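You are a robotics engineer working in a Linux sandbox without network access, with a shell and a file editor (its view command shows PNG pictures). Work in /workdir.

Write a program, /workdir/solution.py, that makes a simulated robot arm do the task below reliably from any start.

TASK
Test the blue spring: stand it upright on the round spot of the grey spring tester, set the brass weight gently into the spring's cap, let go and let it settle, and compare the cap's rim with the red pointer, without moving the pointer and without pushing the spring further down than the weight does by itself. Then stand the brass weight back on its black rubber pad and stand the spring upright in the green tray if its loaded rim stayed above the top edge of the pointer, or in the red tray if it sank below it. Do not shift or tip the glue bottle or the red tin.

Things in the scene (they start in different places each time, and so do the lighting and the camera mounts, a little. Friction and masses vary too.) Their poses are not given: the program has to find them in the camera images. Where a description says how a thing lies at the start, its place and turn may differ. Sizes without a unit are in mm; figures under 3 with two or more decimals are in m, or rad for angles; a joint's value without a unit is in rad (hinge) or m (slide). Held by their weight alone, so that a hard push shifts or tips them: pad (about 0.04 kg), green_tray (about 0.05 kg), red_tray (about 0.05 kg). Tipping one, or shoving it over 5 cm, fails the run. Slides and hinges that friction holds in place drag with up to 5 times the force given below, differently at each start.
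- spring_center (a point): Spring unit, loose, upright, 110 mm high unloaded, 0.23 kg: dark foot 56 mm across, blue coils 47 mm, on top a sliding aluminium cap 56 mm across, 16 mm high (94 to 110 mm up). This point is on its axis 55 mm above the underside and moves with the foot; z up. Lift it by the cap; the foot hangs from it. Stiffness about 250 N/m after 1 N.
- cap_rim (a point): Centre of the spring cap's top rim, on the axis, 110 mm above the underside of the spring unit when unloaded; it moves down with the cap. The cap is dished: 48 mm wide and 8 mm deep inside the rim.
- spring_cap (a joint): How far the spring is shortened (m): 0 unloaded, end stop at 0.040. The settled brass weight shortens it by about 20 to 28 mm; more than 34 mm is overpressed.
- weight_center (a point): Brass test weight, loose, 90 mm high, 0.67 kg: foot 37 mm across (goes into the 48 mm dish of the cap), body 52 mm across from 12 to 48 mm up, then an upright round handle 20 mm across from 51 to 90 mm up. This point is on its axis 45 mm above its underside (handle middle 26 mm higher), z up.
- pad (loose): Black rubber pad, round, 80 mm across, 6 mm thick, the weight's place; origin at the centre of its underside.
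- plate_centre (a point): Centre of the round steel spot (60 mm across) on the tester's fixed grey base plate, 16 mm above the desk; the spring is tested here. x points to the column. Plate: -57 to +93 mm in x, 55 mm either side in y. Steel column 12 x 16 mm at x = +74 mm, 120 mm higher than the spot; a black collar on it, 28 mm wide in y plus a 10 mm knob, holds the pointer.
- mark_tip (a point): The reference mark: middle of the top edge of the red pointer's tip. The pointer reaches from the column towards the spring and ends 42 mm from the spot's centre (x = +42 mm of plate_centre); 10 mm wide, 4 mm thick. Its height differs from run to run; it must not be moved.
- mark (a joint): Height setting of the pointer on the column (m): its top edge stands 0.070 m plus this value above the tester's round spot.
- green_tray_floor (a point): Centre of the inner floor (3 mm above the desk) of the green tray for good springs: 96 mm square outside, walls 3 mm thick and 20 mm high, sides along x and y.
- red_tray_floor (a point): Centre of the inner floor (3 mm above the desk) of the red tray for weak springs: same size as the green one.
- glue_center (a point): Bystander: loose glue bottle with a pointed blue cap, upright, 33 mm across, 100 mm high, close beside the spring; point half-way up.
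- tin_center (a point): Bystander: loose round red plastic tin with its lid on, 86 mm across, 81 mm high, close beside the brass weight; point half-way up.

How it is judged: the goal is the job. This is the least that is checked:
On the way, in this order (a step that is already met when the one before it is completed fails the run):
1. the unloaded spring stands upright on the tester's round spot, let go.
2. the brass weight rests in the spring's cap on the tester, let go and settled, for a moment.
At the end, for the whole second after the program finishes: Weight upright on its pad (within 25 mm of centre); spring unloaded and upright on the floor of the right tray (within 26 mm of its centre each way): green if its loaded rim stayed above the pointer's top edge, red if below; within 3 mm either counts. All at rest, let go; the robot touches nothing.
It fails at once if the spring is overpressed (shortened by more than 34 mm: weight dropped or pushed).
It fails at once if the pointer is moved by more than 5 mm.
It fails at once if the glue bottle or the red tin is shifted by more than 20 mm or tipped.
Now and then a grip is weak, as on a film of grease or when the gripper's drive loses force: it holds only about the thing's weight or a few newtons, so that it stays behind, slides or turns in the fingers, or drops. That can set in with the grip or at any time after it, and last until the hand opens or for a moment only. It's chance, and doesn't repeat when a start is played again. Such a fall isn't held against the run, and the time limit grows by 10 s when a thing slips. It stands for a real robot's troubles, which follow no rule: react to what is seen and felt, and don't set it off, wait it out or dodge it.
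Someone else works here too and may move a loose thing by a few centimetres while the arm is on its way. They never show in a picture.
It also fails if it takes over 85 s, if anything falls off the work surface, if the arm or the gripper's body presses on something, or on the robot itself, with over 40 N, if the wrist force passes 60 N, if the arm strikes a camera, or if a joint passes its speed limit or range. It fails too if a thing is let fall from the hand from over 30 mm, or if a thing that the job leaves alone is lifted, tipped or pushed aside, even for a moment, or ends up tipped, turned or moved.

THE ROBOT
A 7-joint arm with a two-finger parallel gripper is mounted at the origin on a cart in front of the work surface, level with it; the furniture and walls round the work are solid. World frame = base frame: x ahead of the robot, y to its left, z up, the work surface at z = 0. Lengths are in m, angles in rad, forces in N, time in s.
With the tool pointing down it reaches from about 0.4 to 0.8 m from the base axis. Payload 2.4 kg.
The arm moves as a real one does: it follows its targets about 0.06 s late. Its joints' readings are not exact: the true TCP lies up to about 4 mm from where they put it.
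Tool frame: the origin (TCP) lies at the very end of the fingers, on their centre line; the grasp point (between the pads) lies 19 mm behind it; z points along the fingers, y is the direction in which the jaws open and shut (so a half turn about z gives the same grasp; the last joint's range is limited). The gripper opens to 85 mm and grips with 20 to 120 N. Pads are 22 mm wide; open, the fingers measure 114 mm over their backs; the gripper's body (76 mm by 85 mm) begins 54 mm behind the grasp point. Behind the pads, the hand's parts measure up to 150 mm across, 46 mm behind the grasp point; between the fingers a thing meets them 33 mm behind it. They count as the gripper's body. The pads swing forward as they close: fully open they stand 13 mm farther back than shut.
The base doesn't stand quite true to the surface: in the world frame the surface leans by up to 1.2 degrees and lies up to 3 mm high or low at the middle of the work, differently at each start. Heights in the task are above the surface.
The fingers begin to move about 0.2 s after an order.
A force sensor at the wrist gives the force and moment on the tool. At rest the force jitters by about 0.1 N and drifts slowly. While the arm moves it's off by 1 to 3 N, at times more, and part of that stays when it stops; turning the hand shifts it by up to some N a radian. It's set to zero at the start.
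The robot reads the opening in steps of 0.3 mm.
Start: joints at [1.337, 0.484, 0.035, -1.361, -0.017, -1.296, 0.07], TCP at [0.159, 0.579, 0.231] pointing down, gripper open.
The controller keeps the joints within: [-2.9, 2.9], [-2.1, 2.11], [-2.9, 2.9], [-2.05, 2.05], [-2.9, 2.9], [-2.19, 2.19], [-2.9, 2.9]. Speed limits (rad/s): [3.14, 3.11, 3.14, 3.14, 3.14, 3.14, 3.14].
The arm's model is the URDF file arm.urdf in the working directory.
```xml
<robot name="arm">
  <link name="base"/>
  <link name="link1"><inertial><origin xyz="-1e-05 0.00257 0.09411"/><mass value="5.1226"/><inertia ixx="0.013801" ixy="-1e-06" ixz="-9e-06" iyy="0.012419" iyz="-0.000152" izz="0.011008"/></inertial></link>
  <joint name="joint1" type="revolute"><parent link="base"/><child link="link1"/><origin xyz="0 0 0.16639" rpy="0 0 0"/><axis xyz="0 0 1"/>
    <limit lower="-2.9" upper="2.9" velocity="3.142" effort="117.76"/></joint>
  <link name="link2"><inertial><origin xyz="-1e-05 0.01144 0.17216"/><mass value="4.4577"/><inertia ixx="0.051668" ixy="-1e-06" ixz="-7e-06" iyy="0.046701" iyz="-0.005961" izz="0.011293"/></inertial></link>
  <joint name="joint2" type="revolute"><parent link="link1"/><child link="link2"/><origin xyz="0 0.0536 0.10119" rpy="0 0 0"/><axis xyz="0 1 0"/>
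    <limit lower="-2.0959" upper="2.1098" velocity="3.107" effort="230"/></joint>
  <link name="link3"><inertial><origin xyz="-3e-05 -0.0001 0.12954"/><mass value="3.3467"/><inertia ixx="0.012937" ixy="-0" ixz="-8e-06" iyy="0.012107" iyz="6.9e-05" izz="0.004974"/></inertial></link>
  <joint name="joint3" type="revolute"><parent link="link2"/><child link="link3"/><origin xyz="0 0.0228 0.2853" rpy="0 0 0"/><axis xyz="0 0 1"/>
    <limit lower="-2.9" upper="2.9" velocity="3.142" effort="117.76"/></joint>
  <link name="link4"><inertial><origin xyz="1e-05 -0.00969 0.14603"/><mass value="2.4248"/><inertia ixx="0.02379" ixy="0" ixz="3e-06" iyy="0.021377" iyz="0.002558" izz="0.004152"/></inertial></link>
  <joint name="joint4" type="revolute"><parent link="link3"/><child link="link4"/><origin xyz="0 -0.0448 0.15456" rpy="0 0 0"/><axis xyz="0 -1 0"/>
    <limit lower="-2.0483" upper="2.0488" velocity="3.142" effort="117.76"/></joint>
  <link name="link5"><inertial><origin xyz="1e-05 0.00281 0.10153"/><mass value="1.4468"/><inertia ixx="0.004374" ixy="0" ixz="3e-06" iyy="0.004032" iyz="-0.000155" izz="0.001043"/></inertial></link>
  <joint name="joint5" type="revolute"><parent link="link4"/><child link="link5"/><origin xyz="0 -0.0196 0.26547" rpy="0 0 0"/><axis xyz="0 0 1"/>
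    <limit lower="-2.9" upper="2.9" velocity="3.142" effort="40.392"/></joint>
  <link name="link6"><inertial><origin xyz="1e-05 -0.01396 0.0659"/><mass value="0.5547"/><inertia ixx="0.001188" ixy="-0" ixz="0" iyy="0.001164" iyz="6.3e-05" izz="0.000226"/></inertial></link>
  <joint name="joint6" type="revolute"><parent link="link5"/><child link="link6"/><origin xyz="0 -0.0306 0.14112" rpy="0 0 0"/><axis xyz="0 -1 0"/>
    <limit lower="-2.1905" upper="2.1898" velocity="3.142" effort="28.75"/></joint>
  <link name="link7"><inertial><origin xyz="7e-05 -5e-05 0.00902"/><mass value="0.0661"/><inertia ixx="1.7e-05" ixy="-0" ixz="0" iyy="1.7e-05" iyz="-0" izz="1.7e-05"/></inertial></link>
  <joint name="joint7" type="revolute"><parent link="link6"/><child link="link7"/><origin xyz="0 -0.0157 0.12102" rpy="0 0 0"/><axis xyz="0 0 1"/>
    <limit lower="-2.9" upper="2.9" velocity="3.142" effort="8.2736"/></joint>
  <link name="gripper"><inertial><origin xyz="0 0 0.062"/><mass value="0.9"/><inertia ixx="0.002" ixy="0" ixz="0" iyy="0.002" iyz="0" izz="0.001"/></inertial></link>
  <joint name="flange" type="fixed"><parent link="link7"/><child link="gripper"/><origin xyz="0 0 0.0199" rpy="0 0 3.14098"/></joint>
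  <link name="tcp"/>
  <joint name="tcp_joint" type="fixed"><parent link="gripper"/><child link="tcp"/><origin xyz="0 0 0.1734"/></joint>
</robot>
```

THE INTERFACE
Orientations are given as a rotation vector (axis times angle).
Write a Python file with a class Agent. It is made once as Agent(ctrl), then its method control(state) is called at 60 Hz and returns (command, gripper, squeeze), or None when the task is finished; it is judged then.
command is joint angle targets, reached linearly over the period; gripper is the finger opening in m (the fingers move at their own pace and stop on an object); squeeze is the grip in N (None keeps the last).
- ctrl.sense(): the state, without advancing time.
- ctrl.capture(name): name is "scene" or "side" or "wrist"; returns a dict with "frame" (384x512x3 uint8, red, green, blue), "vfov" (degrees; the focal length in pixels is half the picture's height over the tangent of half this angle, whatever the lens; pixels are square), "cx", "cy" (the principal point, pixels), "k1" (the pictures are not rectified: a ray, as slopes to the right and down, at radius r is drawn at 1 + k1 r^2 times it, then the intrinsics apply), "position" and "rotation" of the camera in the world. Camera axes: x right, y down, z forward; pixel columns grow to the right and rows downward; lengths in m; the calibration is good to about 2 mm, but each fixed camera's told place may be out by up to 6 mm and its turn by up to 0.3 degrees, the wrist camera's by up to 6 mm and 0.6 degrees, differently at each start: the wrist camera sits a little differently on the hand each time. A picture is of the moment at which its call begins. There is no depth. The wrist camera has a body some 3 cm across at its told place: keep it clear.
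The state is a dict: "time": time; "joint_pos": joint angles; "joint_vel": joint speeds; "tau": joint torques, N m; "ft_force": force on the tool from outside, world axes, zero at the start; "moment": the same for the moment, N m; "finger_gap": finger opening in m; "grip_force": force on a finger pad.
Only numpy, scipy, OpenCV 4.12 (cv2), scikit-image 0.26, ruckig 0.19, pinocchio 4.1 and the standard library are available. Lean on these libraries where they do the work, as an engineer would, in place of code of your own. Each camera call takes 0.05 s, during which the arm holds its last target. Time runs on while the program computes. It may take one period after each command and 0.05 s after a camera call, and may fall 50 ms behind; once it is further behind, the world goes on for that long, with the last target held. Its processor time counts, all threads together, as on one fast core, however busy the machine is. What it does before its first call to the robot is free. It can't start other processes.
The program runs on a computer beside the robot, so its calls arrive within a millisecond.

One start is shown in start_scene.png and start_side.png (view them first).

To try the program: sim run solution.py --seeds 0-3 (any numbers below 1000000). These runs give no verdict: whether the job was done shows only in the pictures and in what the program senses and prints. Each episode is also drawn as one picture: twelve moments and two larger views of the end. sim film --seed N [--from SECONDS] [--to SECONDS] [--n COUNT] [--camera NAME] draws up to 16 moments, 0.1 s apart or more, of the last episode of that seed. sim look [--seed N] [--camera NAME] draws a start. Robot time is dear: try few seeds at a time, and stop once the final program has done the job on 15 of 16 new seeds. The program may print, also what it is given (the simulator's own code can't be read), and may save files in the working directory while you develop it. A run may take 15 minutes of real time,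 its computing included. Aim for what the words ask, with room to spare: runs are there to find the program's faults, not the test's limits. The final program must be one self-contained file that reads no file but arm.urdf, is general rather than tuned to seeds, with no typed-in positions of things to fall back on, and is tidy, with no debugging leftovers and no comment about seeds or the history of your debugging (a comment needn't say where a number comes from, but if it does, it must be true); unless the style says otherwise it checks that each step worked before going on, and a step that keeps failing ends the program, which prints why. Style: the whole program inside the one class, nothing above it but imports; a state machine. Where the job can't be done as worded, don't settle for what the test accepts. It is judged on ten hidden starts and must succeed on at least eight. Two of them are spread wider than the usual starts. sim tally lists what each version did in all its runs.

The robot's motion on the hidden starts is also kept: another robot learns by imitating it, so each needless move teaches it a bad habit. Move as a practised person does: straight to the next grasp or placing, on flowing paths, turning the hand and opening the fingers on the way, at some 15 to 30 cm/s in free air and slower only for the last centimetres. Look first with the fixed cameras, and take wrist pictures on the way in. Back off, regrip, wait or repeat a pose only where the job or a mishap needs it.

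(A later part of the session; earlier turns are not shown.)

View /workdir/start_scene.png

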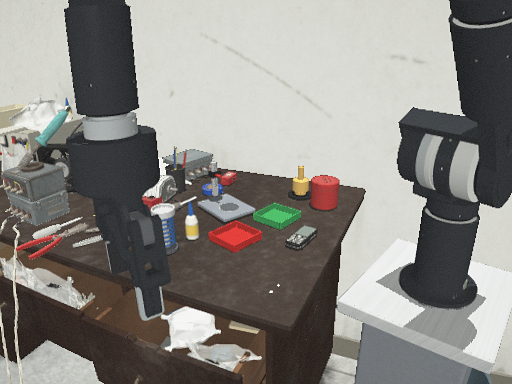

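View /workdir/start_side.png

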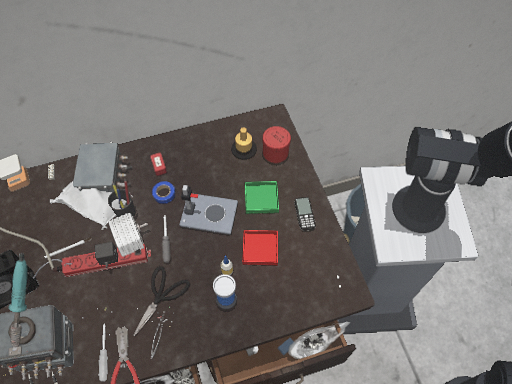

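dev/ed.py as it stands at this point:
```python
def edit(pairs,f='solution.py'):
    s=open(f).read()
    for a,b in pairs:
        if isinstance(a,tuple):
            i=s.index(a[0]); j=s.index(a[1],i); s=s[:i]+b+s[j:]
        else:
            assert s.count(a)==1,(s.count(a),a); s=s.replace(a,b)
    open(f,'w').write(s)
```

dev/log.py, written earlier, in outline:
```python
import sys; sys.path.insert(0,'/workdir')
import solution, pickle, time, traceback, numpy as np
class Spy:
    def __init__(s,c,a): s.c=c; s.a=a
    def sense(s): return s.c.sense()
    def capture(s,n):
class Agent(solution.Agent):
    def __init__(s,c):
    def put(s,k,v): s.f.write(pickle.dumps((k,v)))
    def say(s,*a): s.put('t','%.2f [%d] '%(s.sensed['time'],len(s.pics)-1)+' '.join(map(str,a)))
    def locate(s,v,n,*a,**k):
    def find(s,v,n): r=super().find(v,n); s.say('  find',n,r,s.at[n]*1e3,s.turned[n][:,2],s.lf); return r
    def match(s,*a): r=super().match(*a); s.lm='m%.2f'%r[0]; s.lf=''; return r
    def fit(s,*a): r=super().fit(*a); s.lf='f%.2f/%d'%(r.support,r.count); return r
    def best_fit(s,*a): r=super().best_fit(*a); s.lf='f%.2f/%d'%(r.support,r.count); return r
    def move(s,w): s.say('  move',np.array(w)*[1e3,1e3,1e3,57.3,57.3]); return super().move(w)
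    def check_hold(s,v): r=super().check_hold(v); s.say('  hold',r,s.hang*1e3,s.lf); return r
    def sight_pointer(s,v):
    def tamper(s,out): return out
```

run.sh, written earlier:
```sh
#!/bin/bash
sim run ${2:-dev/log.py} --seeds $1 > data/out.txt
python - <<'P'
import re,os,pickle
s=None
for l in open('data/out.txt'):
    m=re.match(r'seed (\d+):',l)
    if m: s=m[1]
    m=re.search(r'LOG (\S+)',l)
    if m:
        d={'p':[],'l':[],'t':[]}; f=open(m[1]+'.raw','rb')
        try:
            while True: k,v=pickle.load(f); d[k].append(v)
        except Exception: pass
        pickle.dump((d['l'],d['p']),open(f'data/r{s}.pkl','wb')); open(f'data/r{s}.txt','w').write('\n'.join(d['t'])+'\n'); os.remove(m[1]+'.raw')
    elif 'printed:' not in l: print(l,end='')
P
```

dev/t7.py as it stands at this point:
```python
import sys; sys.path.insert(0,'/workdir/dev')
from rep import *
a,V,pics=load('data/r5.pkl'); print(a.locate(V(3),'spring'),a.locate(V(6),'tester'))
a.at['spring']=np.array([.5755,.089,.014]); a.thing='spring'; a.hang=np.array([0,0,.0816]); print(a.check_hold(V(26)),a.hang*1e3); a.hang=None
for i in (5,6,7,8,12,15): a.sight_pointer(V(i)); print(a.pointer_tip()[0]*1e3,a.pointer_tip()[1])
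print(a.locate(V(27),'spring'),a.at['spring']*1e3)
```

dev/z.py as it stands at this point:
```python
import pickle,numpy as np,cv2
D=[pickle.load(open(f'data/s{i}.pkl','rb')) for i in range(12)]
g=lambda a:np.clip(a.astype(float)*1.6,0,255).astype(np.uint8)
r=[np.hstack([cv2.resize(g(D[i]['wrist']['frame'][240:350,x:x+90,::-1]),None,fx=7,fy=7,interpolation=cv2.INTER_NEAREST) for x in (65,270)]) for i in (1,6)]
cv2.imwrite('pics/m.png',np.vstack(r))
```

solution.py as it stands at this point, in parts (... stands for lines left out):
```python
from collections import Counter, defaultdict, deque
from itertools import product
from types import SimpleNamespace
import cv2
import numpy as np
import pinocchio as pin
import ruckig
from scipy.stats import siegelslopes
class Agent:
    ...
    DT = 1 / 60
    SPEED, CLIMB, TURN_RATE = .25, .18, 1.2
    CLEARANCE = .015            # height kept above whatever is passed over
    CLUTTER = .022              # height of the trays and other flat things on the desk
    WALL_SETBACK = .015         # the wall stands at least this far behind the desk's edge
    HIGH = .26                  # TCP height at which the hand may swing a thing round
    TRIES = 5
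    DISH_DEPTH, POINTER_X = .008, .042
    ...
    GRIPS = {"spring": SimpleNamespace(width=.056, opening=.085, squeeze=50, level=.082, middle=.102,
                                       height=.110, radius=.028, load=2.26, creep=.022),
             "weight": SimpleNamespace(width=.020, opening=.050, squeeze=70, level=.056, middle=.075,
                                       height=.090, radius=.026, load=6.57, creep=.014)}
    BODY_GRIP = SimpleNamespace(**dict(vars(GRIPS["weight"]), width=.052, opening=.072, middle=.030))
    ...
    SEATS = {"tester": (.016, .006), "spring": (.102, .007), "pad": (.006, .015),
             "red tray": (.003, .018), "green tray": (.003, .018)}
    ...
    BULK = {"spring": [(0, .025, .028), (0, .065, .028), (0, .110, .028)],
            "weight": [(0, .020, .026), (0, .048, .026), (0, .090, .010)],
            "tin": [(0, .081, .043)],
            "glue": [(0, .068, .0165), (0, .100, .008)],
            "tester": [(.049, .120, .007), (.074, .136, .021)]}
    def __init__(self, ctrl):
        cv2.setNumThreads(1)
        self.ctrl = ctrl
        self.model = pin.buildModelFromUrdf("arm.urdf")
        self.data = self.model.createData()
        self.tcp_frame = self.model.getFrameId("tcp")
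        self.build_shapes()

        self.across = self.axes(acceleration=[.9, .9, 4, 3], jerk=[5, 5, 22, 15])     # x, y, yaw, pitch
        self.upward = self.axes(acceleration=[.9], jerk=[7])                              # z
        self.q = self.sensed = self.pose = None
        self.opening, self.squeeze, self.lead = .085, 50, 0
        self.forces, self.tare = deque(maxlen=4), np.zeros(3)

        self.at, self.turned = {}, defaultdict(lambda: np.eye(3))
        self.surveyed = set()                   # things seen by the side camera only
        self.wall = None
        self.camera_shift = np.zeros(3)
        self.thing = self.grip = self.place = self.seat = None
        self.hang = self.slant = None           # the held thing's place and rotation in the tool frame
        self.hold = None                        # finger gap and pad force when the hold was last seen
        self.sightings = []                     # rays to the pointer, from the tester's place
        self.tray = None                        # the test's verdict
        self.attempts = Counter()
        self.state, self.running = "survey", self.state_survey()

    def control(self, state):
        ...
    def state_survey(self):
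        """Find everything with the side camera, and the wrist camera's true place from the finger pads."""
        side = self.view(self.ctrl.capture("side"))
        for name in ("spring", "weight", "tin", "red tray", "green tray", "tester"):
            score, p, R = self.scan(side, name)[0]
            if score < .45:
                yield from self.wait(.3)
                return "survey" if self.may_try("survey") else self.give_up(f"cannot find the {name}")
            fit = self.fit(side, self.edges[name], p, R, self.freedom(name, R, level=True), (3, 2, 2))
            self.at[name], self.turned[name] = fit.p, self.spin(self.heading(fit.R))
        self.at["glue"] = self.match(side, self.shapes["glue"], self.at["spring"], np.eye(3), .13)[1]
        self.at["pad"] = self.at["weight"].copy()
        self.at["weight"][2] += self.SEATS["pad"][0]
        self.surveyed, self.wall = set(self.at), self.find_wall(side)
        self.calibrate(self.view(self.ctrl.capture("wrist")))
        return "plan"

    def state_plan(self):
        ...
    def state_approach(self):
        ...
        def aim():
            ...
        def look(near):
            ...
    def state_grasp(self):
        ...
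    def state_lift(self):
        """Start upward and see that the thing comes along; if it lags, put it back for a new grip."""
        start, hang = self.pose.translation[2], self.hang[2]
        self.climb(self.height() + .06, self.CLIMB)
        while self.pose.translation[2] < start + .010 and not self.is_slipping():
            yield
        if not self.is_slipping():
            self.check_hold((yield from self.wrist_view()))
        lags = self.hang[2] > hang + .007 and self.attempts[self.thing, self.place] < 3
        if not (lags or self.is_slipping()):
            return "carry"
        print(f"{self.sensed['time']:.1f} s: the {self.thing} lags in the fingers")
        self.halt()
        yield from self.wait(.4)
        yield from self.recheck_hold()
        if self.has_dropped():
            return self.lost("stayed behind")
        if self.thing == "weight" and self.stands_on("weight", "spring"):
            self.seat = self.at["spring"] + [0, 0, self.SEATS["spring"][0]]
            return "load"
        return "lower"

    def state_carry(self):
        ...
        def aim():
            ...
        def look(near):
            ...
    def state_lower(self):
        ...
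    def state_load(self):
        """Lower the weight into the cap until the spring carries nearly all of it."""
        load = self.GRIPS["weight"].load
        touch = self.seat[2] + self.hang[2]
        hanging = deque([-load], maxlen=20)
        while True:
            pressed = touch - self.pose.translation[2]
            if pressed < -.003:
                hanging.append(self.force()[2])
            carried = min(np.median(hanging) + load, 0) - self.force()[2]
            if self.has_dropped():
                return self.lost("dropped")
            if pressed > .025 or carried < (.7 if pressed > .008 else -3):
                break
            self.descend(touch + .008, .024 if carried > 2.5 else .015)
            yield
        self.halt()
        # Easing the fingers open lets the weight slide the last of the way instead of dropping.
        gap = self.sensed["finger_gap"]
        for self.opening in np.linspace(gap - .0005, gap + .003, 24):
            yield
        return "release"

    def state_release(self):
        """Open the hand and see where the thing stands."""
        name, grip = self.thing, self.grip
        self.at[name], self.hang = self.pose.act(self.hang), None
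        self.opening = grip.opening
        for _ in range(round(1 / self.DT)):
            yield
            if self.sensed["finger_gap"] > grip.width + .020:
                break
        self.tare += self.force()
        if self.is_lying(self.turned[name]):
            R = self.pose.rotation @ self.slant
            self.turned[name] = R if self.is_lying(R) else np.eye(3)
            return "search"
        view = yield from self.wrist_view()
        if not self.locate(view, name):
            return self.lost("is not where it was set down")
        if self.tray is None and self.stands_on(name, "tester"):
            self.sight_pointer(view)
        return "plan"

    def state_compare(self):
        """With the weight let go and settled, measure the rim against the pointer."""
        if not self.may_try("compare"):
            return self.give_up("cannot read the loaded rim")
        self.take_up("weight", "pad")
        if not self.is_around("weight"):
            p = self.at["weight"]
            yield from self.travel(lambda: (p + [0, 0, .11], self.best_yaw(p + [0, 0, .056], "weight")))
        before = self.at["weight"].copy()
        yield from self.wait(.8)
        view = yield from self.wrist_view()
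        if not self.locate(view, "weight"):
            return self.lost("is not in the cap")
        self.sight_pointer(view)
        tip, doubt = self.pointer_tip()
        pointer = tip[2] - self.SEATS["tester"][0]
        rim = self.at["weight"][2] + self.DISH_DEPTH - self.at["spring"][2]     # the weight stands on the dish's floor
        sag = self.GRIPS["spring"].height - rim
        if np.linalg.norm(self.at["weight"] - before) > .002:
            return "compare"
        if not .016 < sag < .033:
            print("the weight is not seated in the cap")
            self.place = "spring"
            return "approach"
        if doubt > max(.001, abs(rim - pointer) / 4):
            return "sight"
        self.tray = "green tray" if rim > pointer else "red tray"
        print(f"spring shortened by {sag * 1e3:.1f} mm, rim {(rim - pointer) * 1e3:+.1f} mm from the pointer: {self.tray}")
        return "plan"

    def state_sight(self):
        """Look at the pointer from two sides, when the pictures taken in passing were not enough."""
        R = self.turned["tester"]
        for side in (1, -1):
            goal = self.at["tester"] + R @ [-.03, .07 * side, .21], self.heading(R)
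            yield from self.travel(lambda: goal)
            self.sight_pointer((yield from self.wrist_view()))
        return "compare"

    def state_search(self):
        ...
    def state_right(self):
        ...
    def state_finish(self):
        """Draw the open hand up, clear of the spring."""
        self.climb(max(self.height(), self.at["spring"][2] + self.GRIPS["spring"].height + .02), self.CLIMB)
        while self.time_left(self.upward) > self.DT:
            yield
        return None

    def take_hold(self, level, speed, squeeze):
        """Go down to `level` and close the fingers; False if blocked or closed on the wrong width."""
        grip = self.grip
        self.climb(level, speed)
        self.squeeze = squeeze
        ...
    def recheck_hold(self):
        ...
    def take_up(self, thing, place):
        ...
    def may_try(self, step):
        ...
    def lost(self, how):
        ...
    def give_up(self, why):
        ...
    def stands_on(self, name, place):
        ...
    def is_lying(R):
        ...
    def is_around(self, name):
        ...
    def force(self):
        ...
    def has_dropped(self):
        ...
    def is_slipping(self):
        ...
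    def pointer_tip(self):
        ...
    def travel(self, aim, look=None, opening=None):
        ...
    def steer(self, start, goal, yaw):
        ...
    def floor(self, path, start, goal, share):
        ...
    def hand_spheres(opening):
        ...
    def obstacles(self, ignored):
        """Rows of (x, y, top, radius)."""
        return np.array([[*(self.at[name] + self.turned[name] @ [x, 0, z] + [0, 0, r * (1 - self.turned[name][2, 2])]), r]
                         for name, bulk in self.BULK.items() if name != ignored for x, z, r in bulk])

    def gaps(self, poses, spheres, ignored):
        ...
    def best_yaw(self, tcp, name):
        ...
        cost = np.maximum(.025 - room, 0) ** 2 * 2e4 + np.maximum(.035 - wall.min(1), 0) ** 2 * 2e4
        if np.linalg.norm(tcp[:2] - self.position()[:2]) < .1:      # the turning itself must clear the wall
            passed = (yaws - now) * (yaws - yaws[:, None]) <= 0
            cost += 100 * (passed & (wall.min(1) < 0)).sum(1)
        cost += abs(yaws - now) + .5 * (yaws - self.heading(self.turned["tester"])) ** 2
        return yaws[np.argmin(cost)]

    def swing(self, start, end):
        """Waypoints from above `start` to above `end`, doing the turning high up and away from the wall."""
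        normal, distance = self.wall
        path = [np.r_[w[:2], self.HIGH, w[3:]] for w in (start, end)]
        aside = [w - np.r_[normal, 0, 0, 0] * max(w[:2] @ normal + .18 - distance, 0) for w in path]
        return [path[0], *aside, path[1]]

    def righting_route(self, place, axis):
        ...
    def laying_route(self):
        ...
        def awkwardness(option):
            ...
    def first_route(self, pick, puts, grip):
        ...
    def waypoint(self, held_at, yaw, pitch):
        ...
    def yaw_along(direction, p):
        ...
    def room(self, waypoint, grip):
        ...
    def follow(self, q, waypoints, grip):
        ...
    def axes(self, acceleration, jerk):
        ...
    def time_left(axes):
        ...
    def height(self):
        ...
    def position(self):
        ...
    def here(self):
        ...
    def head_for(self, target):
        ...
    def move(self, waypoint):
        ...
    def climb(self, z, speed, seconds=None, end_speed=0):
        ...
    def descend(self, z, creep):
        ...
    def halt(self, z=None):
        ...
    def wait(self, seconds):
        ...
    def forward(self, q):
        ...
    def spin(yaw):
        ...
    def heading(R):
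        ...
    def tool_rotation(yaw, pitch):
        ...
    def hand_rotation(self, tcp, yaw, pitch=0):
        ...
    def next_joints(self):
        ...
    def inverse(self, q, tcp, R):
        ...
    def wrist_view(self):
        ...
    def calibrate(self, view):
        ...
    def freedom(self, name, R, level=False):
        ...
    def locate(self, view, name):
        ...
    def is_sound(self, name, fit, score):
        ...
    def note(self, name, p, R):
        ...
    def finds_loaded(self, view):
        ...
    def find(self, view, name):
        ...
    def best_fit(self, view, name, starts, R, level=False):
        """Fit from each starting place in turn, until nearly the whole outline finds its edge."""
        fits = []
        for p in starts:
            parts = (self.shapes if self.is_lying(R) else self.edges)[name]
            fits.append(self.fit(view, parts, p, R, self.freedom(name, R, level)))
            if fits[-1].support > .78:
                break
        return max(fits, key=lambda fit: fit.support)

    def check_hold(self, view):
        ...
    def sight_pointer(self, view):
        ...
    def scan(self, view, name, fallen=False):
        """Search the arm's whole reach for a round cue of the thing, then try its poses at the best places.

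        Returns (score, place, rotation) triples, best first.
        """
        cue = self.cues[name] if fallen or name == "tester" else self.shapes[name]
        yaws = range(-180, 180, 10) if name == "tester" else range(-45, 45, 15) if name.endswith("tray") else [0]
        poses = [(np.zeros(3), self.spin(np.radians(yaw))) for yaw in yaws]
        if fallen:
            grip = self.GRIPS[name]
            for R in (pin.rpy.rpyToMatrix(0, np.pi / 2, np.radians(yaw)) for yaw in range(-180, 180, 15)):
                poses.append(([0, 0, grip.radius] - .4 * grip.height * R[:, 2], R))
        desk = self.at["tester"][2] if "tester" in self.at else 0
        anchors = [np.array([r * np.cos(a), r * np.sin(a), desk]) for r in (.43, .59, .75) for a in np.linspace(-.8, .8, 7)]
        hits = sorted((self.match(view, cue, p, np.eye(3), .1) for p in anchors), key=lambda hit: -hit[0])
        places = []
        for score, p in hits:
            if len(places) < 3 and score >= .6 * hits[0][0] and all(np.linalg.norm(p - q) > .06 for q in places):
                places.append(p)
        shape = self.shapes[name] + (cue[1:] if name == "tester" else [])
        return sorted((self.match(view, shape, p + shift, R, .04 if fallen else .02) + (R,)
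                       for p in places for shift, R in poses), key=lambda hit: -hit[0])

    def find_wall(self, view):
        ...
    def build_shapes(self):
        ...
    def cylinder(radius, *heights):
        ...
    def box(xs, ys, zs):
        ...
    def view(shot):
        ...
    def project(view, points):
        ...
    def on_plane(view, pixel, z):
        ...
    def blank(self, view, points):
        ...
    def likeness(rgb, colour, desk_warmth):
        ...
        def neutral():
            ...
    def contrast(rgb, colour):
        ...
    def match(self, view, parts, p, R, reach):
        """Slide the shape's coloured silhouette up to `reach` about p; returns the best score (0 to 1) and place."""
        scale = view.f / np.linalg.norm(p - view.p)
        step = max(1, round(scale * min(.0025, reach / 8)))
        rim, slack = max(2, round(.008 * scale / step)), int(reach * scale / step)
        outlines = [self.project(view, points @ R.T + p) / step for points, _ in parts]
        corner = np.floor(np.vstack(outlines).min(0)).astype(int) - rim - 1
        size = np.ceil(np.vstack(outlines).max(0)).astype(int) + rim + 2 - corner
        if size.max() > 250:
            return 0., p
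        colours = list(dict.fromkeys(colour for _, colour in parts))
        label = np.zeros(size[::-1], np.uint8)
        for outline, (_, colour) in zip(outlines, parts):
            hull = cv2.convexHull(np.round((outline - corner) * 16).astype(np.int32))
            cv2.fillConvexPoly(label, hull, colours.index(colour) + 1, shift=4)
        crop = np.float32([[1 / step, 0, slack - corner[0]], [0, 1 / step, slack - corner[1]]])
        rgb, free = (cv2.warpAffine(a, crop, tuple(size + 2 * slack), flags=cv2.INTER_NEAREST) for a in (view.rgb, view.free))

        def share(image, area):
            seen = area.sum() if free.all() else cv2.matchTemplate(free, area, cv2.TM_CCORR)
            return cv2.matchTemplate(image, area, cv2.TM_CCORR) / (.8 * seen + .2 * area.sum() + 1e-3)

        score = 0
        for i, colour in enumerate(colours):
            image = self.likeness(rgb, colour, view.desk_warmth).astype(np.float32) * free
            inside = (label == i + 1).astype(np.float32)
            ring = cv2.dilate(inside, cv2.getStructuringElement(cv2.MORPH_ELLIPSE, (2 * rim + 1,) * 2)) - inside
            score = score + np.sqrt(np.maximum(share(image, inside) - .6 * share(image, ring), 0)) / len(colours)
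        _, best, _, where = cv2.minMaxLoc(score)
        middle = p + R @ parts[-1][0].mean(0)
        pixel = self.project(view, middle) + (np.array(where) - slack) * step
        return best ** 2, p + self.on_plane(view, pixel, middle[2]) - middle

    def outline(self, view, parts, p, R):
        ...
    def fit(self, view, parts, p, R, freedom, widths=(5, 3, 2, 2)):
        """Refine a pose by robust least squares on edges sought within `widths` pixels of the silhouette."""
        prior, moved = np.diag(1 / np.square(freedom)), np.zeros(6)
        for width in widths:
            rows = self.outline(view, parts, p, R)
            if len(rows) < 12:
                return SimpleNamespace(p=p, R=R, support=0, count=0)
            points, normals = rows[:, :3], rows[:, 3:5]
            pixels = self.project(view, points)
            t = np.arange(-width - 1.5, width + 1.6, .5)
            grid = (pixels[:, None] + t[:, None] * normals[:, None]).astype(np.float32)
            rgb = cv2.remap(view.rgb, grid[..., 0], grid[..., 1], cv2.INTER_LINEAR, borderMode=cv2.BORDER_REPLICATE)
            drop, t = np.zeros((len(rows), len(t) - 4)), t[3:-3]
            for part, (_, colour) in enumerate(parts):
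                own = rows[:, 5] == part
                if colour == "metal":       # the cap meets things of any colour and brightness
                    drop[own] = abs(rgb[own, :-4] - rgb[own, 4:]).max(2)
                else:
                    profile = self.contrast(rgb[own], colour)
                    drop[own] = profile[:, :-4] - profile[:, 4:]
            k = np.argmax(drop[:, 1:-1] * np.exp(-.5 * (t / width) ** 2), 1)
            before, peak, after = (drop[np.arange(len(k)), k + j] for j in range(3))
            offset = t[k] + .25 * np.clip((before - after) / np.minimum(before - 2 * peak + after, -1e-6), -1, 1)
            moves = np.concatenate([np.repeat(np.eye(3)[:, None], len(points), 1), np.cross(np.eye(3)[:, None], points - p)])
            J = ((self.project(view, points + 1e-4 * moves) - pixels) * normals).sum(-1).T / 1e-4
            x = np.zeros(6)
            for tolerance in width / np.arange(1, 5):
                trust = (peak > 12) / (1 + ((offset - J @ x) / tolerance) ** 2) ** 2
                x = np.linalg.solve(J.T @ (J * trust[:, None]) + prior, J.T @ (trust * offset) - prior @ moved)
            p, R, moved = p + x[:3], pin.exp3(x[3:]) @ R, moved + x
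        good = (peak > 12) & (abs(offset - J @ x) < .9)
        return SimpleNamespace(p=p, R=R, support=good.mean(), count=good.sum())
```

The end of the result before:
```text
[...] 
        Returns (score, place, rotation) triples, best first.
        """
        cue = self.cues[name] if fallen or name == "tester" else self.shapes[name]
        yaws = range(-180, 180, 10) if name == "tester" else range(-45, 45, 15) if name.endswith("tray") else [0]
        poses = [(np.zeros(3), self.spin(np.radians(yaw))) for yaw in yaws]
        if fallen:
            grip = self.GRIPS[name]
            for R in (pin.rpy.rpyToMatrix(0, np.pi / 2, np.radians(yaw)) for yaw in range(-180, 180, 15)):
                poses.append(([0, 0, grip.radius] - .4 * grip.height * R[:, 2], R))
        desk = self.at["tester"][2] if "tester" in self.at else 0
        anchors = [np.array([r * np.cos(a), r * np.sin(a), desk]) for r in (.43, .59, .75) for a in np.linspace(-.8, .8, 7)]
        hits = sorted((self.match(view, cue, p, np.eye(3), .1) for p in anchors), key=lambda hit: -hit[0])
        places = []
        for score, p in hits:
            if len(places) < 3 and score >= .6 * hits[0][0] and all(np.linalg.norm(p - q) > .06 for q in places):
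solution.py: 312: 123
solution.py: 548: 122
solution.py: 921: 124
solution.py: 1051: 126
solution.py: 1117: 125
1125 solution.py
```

```bash
cd /workdir && python - <<'E'
import sys,re; sys.path.insert(0,'dev')
from ed import edit
edit([
("""        self.across = self.axes(acceleration=[.9, .9, 4, 3], jerk=[5, 5, 22, 15])     # x, y, yaw, pitch
        self.upward = self.axes(acceleration=[.9], jerk=[7])                              # z
""","""        self.across = self.axes(acceleration=[.9, .9, 4, 3], jerk=[5, 5, 22, 15])       # x, y, yaw, pitch
        self.upward = self.axes(acceleration=[.9], jerk=[7])                            # z
"""),
("""        self.opening, self.squeeze, self.lead = .085, 50, 0
""","""        self.opening, self.squeeze = .085, 50
        self.lead = 0                           # extra periods by which the next target runs ahead
"""),
("""        self.at, self.turned = {}, defaultdict(lambda: np.eye(3))
""","""        self.at, self.turned = {}, defaultdict(lambda: np.eye(3))       # each thing's place and rotation
"""),
("""        self.thing = self.grip = self.place = self.seat = None
""","""        self.thing = self.grip = self.place = None      # the job in hand
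        self.seat = None                        # where the thing is to come to rest
"""),
("""        lags = self.hang[2] > hang + .007 and self.attempts[self.thing, self.place] < 3
""","""        # A lag that shows grip after grip, and in the picture alone, is a misreading.
        lags = self.hang[2] > hang + .007 and self.attempts[self.thing, self.place] < 3
"""),
("""        for self.opening in np.linspace(gap - .0005, gap + .003, 24):
            yield
""","""        for opening in np.linspace(gap - .0005, gap + .003, 24):
            self.opening = opening
            yield
"""),
("""        pointer = tip[2] - self.SEATS["tester"][0]
        rim = self.at["weight"][2] + self.DISH_DEPTH - self.at["spring"][2]     # the weight stands on the dish's floor
        sag = self.GRIPS["spring"].height - rim
""","""        rim = self.at["weight"][2] + self.DISH_DEPTH - self.at["spring"][2]     # the weight stands on the dish's floor
        sag, margin = self.GRIPS["spring"].height - rim, rim - (tip[2] - self.SEATS["tester"][0])
"""),
(("        if doubt > max(.001","        return \"plan\"\n\n    def state_sight"),'''        if doubt > max(.001, abs(margin) / 4) * min(self.attempts["compare"], 2):
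            return "sight"
        self.tray = "green tray" if margin > 0 else "red tray"
        print(f"spring shortened by {sag * 1e3:.1f} mm, rim {margin * 1e3:+.1f} mm from the pointer: {self.tray}")
'''),
("""        while self.time_left(self.upward) > self.DT:
            yield
        return None
""","""        while self.time_left(self.upward) > self.DT:
            yield
        weight, spring = (np.linalg.norm((self.at[name] - self.at[place])[:2]) * 1e3
                          for name, place in (("weight", "pad"), ("spring", self.tray)))
        print(f"done: weight {weight:.0f} mm from the pad's centre, spring {spring:.0f} mm from the {self.tray}'s")
        return None

    # ------------------------------------------------------------------ shared by the states
"""),
("""        return np.array([[*(self.at[name] + self.turned[name] @ [x, 0, z] + [0, 0, r * (1 - self.turned[name][2, 2])]), r]
                         for name, bulk in self.BULK.items() if name != ignored for x, z, r in bulk])
""","""        things = [(self.at[name], self.turned[name], bulk) for name, bulk in self.BULK.items() if name != ignored]
        return np.array([[*(p + R @ [x, 0, z] + [0, 0, r * (1 - R[2, 2])]), r]
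                         for p, R, bulk in things for x, z, r in bulk])
"""),
("""        anchors = [np.array([r * np.cos(a), r * np.sin(a), desk]) for r in (.43, .59, .75) for a in np.linspace(-.8, .8, 7)]
""","""        anchors = [self.spin(bearing) @ [reach, 0, desk]
                   for reach in (.43, .59, .75) for bearing in np.linspace(-.8, .8, 7)]
"""),
("""        rgb, free = (cv2.warpAffine(a, crop, tuple(size + 2 * slack), flags=cv2.INTER_NEAREST) for a in (view.rgb, view.free))
""","""        rgb, free = (cv2.warpAffine(image, crop, tuple(size + 2 * slack), flags=cv2.INTER_NEAREST)
                     for image in (view.rgb, view.free))
"""),
("""            moves = np.concatenate([np.repeat(np.eye(3)[:, None], len(points), 1), np.cross(np.eye(3)[:, None], points - p)])
""","""            unit = np.eye(3)[:, None]
            moves = np.concatenate([np.repeat(unit, len(points), 1), np.cross(unit, points - p)])
"""),
("""        fits = []
        for p in starts:
            parts = (self.shapes if self.is_lying(R) else self.edges)[name]
""","""        parts, fits = (self.shapes if self.is_lying(R) else self.edges)[name], []
        for p in starts:
"""),
("""    def swing(self, start, end):""","""    # ------------------------------------------------------------------ righting a fallen thing

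    def swing(self, start, end):"""),
])
E
awk 'length>120{print FNR": "length}' solution.py
cat > dev/sight.py <<'E'
import sys; sys.path.insert(0,'/workdir/dev')
import log
class Agent(log.Agent):
    wiped=False
    def tamper(s,out):
        if s.state=='compare' and not s.wiped: s.wiped=True; print('in passing',s.pointer_tip()); s.sightings.clear()
        return out
E
dev/run.sh 17 dev/sight.py; sed -n '/compare/,$p' data/r17.txt | head -30
```

```text
seed 17: ran (32.67 s, 0.18 s of it while the program computed)
  peaks (forces smoothed over 0.04 s; joint_speed as a share of its limit): {'wrist_N': 8.63, 'joint_speed': 0.41}
    in passing (array([ 0. , -0. ,  0.1]), np.float64(0.0009098351179636537))
    spring shortened by 24.0 mm, rim +8.7 mm from the pointer: green tray
    done: weight 0 mm from the pad's centre, spring 0 mm from the green tray's
seed 17 drawn, picture: /workdir/pics/film_56_17.png
1 run
16.13 [13] compare weight pad [519.7 -58.2 151.1] yaw 28 F [0. 0. 0.]
17.00 [14]   locate weight True [519.8 -57.3  91.6] d [-0.1 -0.1 -0.2] m0.90 f0.95/133
17.00 [14]   sight True [42.4 -3.4 98. ] 17.47 m0.73 f0.98/61
17.00 [14] sight weight pad [519.7 -57.9 151.3] yaw 28 F [0.  0.1 0.1]
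18.03 [15]   sight True [41.9 -3.6 95.1] 3.70 m0.66 f1.00/66
18.88 [16]   sight True [41.7 -3.8 93.3] 1.04 m0.82 f1.00/67
18.88 [16] compare weight pad [ 484.8 -116.6  209.3] yaw -4 F [-0.  -0.2 -0.5]
20.27 [17]   locate weight True [519.5 -57.1  91.6] d [-0.3  0.2  0. ] m0.86 f0.99/126
20.27 [17]   sight True [41.6 -3.9 93.3] 1.02 m0.92 f0.97/73
20.27 [17] approach weight pad [520.  -57.3 201.7] yaw -3 F [ 0.1  0.  -0.1]
20.33 [18]   locate weight True [519.5 -57.1  91.6] d [-0.   0.  -0.1] m0.86 f1.00/127
20.33 [18] grasp weight pad [519.9 -57.3 201.7] yaw -3 F [ 0.1 -0.  -0.1]
21.28 [18] lift weight pad [519.  -57.  146.8] yaw -3 F [0.1 0.6 0. ]
21.58 [19]   hold True [ 0.9 -0.2 55.3] f0.99/72
21.58 [19] carry weight pad [517.9 -56.7 161.1] yaw -3 F [ 0.5 -0.2 -7.3]
23.00 [20]   hold True [ 1.5  0.  54.7] f1.00/72
23.00 [20]   locate pad True [601.3 292.7   3.6] d [-5.6  0.7  4.7] m0.94 f1.00/120
23.37 [21]   hold True [ 1.5  0.1 54.5] f1.00/78
23.37 [21]   locate pad True [601.2 292.7   4.6] d [-0.1 -0.   1. ] m0.81 f1.00/80
23.43 [21] lower weight pad [595.5 291.3  94.6] yaw -3 F [ 0.1  2.6 -7.2]
24.55 [21] release weight pad [599.6 292.7  65. ] yaw -3 F [-1.4 -0.7 -1.4]
24.93 [22]   locate weight True [601.  292.5  10.2] d [-0.1 -0.  -0.3] m0.93 f1.00/126
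24.93 [22] approach spring green tray [600.4 293.1  65.1] yaw -3 F [-0.   0.1 -0.1]
26.45 [23]   locate spring True [519.1 -57.3  13.7] d [-1.   0.1  0. ] m0.85 f0.78/149
26.45 [23]   locate glue False [ 537.1 -283.5   -1.1] d [0. 0. 0.] m0.01 
26.80 [24]   locate spring True [519.7 -56.5  13.7] d [0.6 0.7 0. ] m0.84 f0.83/300
26.88 [24] grasp spring green tray [522.9 -54.5 140.3] yaw -3 F [-0.3  0.1  0. ]
27.75 [24] lift spring green tray [519.9 -56.6  95.5] yaw -3 F [-0.7  0.1  0.5]
28.05 [25]   hold True [-0.1 -0.3 81.9] f0.81/199
28.05 [25] carry spring green tray [517.1 -56.4 108.9] yaw -3 F [-0.  -0.3 -5. ]
```

```bash
cd /workdir && grep "sight True" data/r17.txt | head -4; sim run solution.py --seeds 100-103
```

```text
6.10 [5]   sight True [41.7 -4.  93.1] 12.99 m0.71 f0.96/192
7.07 [6]   sight True [41.9 -3.9 92.9] 1.87 m0.86 f0.95/96
8.43 [7]   sight True [41.8 -4.  93.3] 1.51 m0.93 f0.97/59
13.10 [11]   sight True [41.7 -4.  93.1] 0.91 m0.85 f1.00/58
seed 100: ran (29.02 s, 0.19 s of it while the program computed)
  peaks (forces smoothed over 0.04 s; joint_speed as a share of its limit): {'wrist_N': 8.73, 'joint_speed': 0.42}
  printed:
    spring shortened by 24.7 mm, rim -16.7 mm from the pointer: red tray
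    done: weight 0 mm from the pad's centre, spring 1 mm from the red tray's
seed 101: ran (27.17 s, 0.19 s of it while the program computed)
  peaks (forces smoothed over 0.04 s; joint_speed as a share of its limit): {'wrist_N': 9.12, 'joint_speed': 0.36}
  printed:
    spring shortened by 23.3 mm, rim +6.2 mm from the pointer: green tray
    done: weight 0 mm from the pad's centre, spring 0 mm from the green tray's
seed 102: ran (47.04 s, 0.64 s of it while the program computed)
  peaks (forces smoothed over 0.04 s; joint_speed as a share of its limit): {'wrist_N': 10.4, 'joint_speed': 0.71}; upsets: ['green_tray was moved 26 mm at 3.0 s']
  printed:
    11.0 s: the weight dropped
    spring shortened by 23.9 mm, rim -7.5 mm from the pointer: red tray
    done: weight 0 mm from the pad's centre, spring 1 mm from the red tray's
seed 103: ran (27.51 s, 0.21 s of it while the program computed)
  peaks (forces smoothed over 0.04 s; joint_speed as a share of its limit): {'wrist_N': 8.94, 'joint_speed': 0.27}; upsets: ['green_tray was moved 18 mm at 2.8 s']
  printed:
    spring shortened by 23.4 mm, rim -11.9 mm from the pointer: red tray
    done: weight 0 mm from the pad's centre, spring 0 mm from the red tray's
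seed 100 drawn, picture: /workdir/pics/film_60_100.png
seed 101 drawn, picture: /workdir/pics/film_60_101.png
seed 102 drawn, picture: /workdir/pics/film_60_102.png
seed 103 drawn, picture: /workdir/pics/film_60_103.png
4 run
```

View /workdir/pics/film_60_102.png

```bash
cd /workdir && sim run solution.py --seeds 104-107
```

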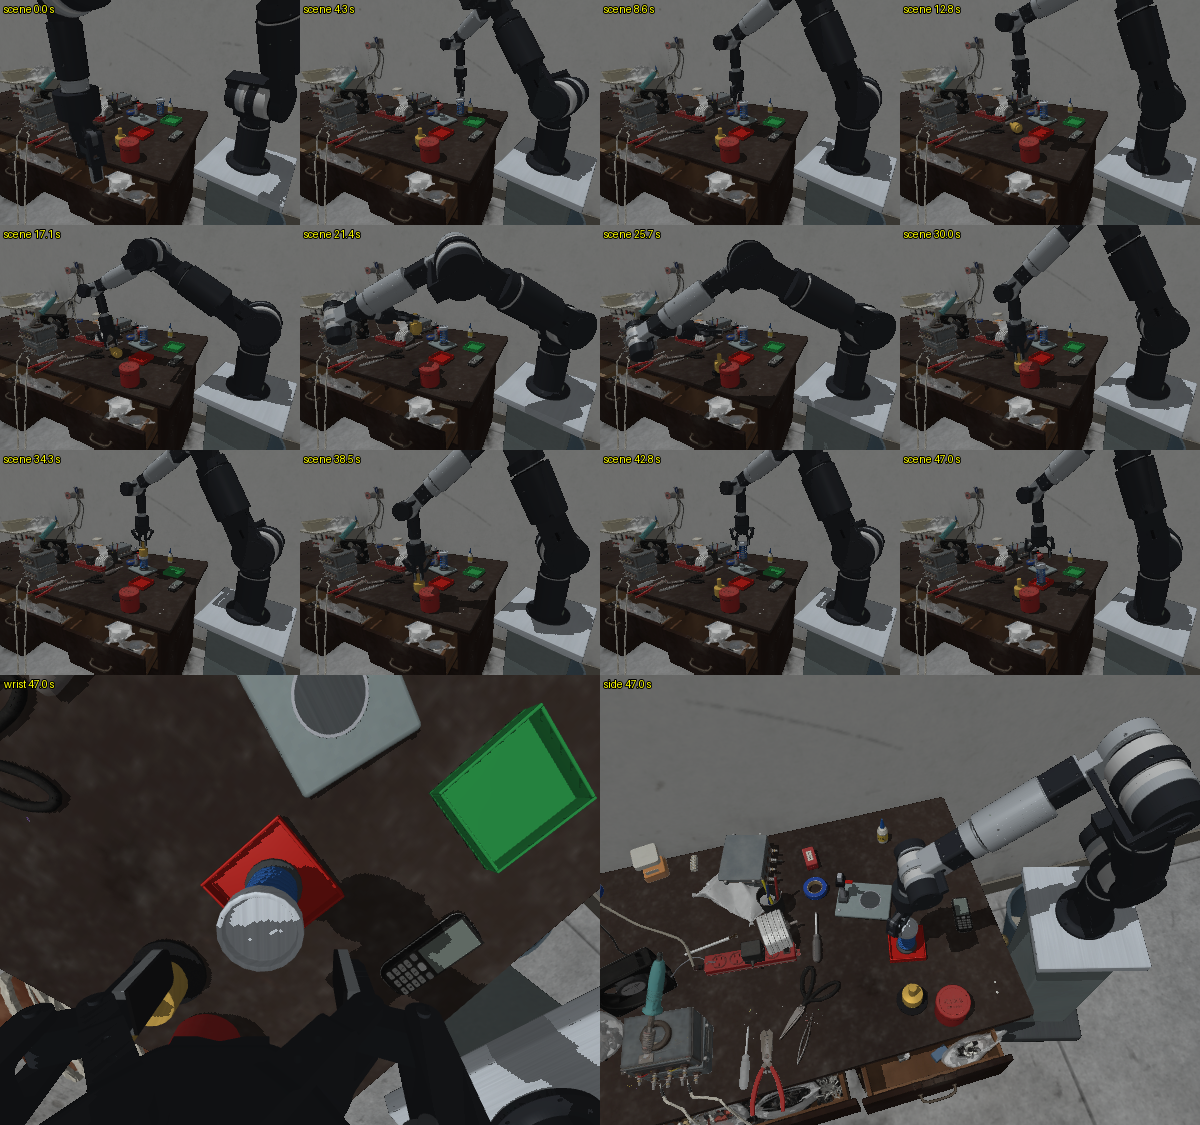

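```text
seed 104: ran (26.37 s, 0.18 s of it while the program computed)
  peaks (forces smoothed over 0.04 s; joint_speed as a share of its limit): {'wrist_N': 8.89, 'joint_speed': 0.25}
  printed:
    spring shortened by 23.5 mm, rim +4.7 mm from the pointer: green tray
    done: weight 0 mm from the pad's centre, spring 0 mm from the green tray's
seed 105: ran (28.79 s, 0.28 s of it while the program computed)
  peaks (forces smoothed over 0.04 s; joint_speed as a share of its limit): {'wrist_N': 8.64, 'joint_speed': 0.34}; upsets: ['green_tray was moved 29 mm at 2.4 s']
  printed:
    spring shortened by 24.5 mm, rim +3.6 mm from the pointer: green tray
    done: weight 0 mm from the pad's centre, spring 0 mm from the green tray's
seed 106: ran (24.31 s, 0.21 s of it while the program computed)
  peaks (forces smoothed over 0.04 s; joint_speed as a share of its limit): {'wrist_N': 8.87, 'joint_speed': 0.19}
  printed:
    spring shortened by 22.8 mm, rim -13.8 mm from the pointer: red tray
    done: weight 0 mm from the pad's centre, spring 1 mm from the red tray's
seed 107: ran (26.23 s, 0.23 s of it while the program computed)
  peaks (forces smoothed over 0.04 s; joint_speed as a share of its limit): {'wrist_N': 9.1, 'joint_speed': 0.18}
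  printed:
    spring shortened by 25.5 mm, rim -1.0 mm from the pointer: red tray
    done: weight 1 mm from the pad's centre, spring 2 mm from the red tray's
seed 104 drawn, picture: /workdir/pics/film_64_104.png
seed 105 drawn, picture: /workdir/pics/film_64_105.png
seed 106 drawn, picture: /workdir/pics/film_64_106.png
seed 107 drawn, picture: /workdir/pics/film_64_107.png
4 run
```

```bash
cd /workdir && sim run solution.py --seeds 108-111; sim run solution.py --seeds 112-115
```

```text
seed 108: ran (27.17 s, 0.23 s of it while the program computed)
  peaks (forces smoothed over 0.04 s; joint_speed as a share of its limit): {'wrist_N': 10.64, 'joint_speed': 0.3}; upsets: ['green_tray was moved 27 mm at 6.7 s']
  printed:
    spring shortened by 22.6 mm, rim +8.3 mm from the pointer: green tray
    done: weight 0 mm from the pad's centre, spring 1 mm from the green tray's
seed 109: ran (28.31 s, 0.17 s of it while the program computed)
  peaks (forces smoothed over 0.04 s; joint_speed as a share of its limit): {'wrist_N': 9.24, 'joint_speed': 0.28}
  printed:
    9.4 s: the weight lags in the fingers
    spring shortened by 23.0 mm, rim -2.6 mm from the pointer: red tray
    done: weight 1 mm from the pad's centre, spring 0 mm from the red tray's
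seed 110: ran (28.32 s, 0.17 s of it while the program computed)
  peaks (forces smoothed over 0.04 s; joint_speed as a share of its limit): {'wrist_N': 8.78, 'joint_speed': 0.42}
  printed:
    spring shortened by 22.6 mm, rim +7.9 mm from the pointer: green tray
    done: weight 0 mm from the pad's centre, spring 1 mm from the green tray's
seed 111: ran (27.04 s, 0.17 s of it while the program computed)
  peaks (forces smoothed over 0.04 s; joint_speed as a share of its limit): {'wrist_N': 8.7, 'joint_speed': 0.41}
  printed:
    spring shortened by 23.2 mm, rim -7.9 mm from the pointer: red tray
    done: weight 0 mm from the pad's centre, spring 0 mm from the red tray's
seed 108 drawn, picture: /workdir/pics/film_68_108.png
seed 109 drawn, picture: /workdir/pics/film_68_109.png
seed 110 drawn, picture: /workdir/pics/film_68_110.png
seed 111 drawn, picture: /workdir/pics/film_68_111.png
4 run
seed 112: ran (28.28 s, 0.27 s of it while the program computed)
  peaks (forces smoothed over 0.04 s; joint_speed as a share of its limit): {'wrist_N': 8.86, 'joint_speed': 0.18}
  printed:
    spring shortened by 23.3 mm, rim +15.5 mm from the pointer: green tray
    done: weight 0 mm from the pad's centre, spring 0 mm from the green tray's
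seed 113: ran (30.52 s, 0.28 s of it while the program computed)
  peaks (forces smoothed over 0.04 s; joint_speed as a share of its limit): {'wrist_N': 9.42, 'joint_speed': 0.58}
  printed:
    spring shortened by 24.2 mm, rim +0.9 mm from the pointer: green tray
    done: weight 0 mm from the pad's centre, spring 0 mm from the green tray's
seed 114: ran (27.46 s, 0.28 s of it while the program computed)
  peaks (forces smoothed over 0.04 s; joint_speed as a share of its limit): {'wrist_N': 9.95, 'joint_speed': 0.31}
  printed:
    spring shortened by 23.9 mm, rim -4.5 mm from the pointer: red tray
    done: weight 0 mm from the pad's centre, spring 0 mm from the red tray's
seed 115: ran (27.02 s, 0.26 s of it while the program computed)
  peaks (forces smoothed over 0.04 s; joint_speed as a share of its limit): {'wrist_N': 9.41, 'joint_speed': 0.35}
  printed:
    spring shortened by 24.4 mm, rim +15.4 mm from the pointer: green tray
    done: weight 0 mm from the pad's centre, spring 0 mm from the green tray's
seed 112 drawn, picture: /workdir/pics/film_72_112.png
seed 113 drawn, picture: /workdir/pics/film_72_113.png
seed 114 drawn, picture: /workdir/pics/film_72_114.png
seed 115 drawn, picture: /workdir/pics/film_72_115.png
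4 run
```

```bash
cd /workdir && python - <<'E'
import cv2,glob,numpy as np
t=[]
for s in range(100,116):
    im=cv2.imread(glob.glob(f'pics/film_*_{s}.png')[0])[675:]
    w=cv2.resize(im[:,:600],(320,240),interpolation=cv2.INTER_AREA); sd=im[130:390,790:1030]; sd=cv2.resize(sd,(222,240))
    a=np.hstack([w,sd]); cv2.putText(a,str(s),(5,235),0,.7,(0,255,255),2); t.append(a)
cv2.imwrite('pics/m.png',np.vstack([np.hstack(t[i:i+4]) for i in range(0,16,4)]))
E
sim tally; grep -nE "seed|debug|TODO" solution.py; sed -n 1,12p solution.py
```

View /workdir/pics/m.png

```text
version 1, dev/grab.py: 12 runs, on seeds 0-11; peak wrist force 0 N, highest fall 0 mm, largest shift of a thing to be left alone 0 mm
version 2, dev/t.py: 1 runs, on seeds 0; peak wrist force 0 N, highest fall 0 mm, largest shift of a thing to be left alone 0 mm
version 3, dev/proto.py: 3 runs, on seeds 0-2; peak wrist force 20 N, highest fall 0 mm, largest shift of a thing to be left alone 0 mm
version 4, dev/touch.py: 3 runs, on seeds 0-2; peak wrist force 8 N, highest fall 0 mm, largest shift of a thing to be left alone 0 mm
version 5, dev/log.py: 9 runs, on seeds 2-10; peak wrist force 58 N, highest fall 0 mm, largest shift of a thing to be left alone 0 mm
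version 6, dev/drop.py: 21 runs, on seeds 11-16; peak wrist force 40 N, highest fall 112 mm, largest shift of a thing to be left alone 18 mm
version 7, dev/log.py: 6 runs, on seeds 0-2,11-12; peak wrist force 9 N, highest fall 35 mm, largest shift of a thing to be left alone 0 mm
version 8, dev/sight.py: 1 runs, on seeds 17; peak wrist force 9 N, highest fall 0 mm, largest shift of a thing to be left alone 0 mm
version 9, solution.py as it stands: 16 runs, on seeds 100-115; peak wrist force 11 N, highest fall 53 mm, largest shift of a thing to be left alone 0 mm
from collections import Counter, defaultdict, deque
from itertools import product
from types import SimpleNamespace

import cv2
import numpy as np
import pinocchio as pin
import ruckig
from scipy.stats import siegelslopes


class Agent:
```

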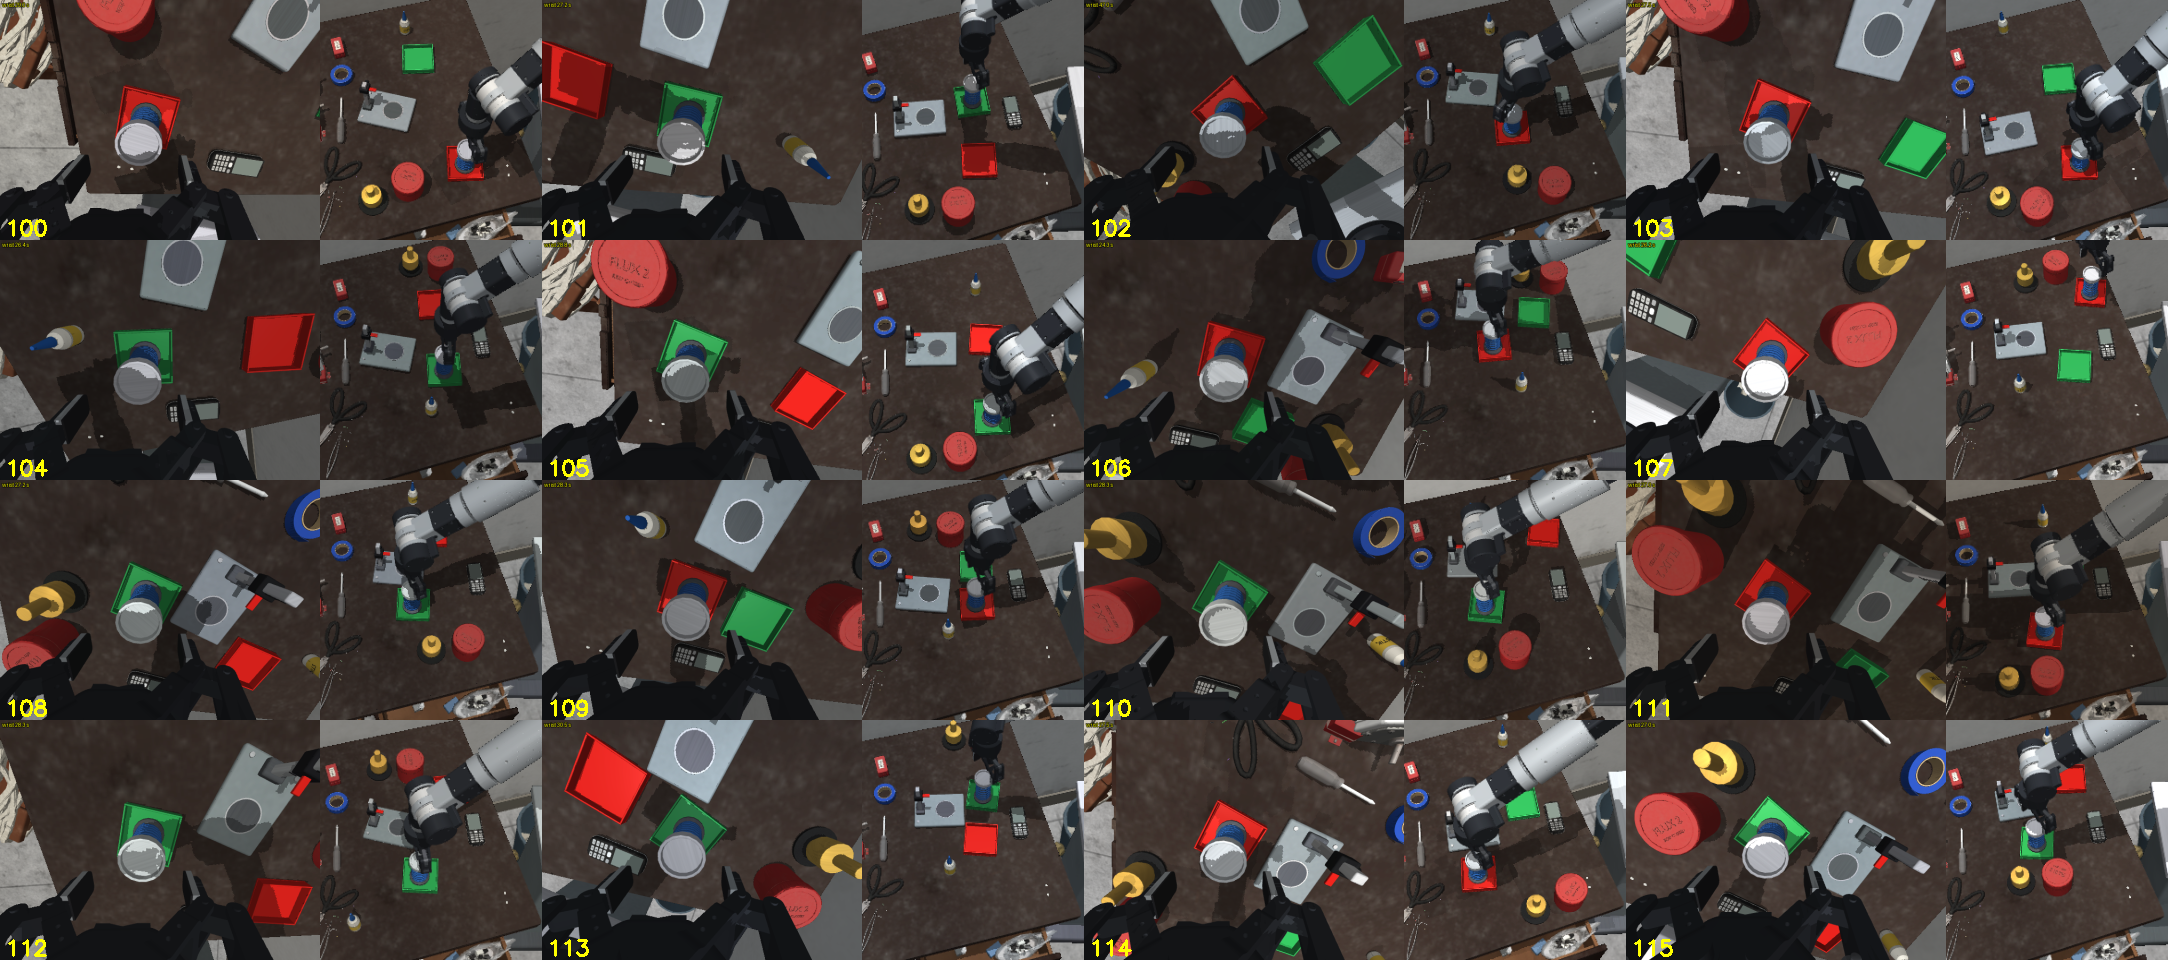

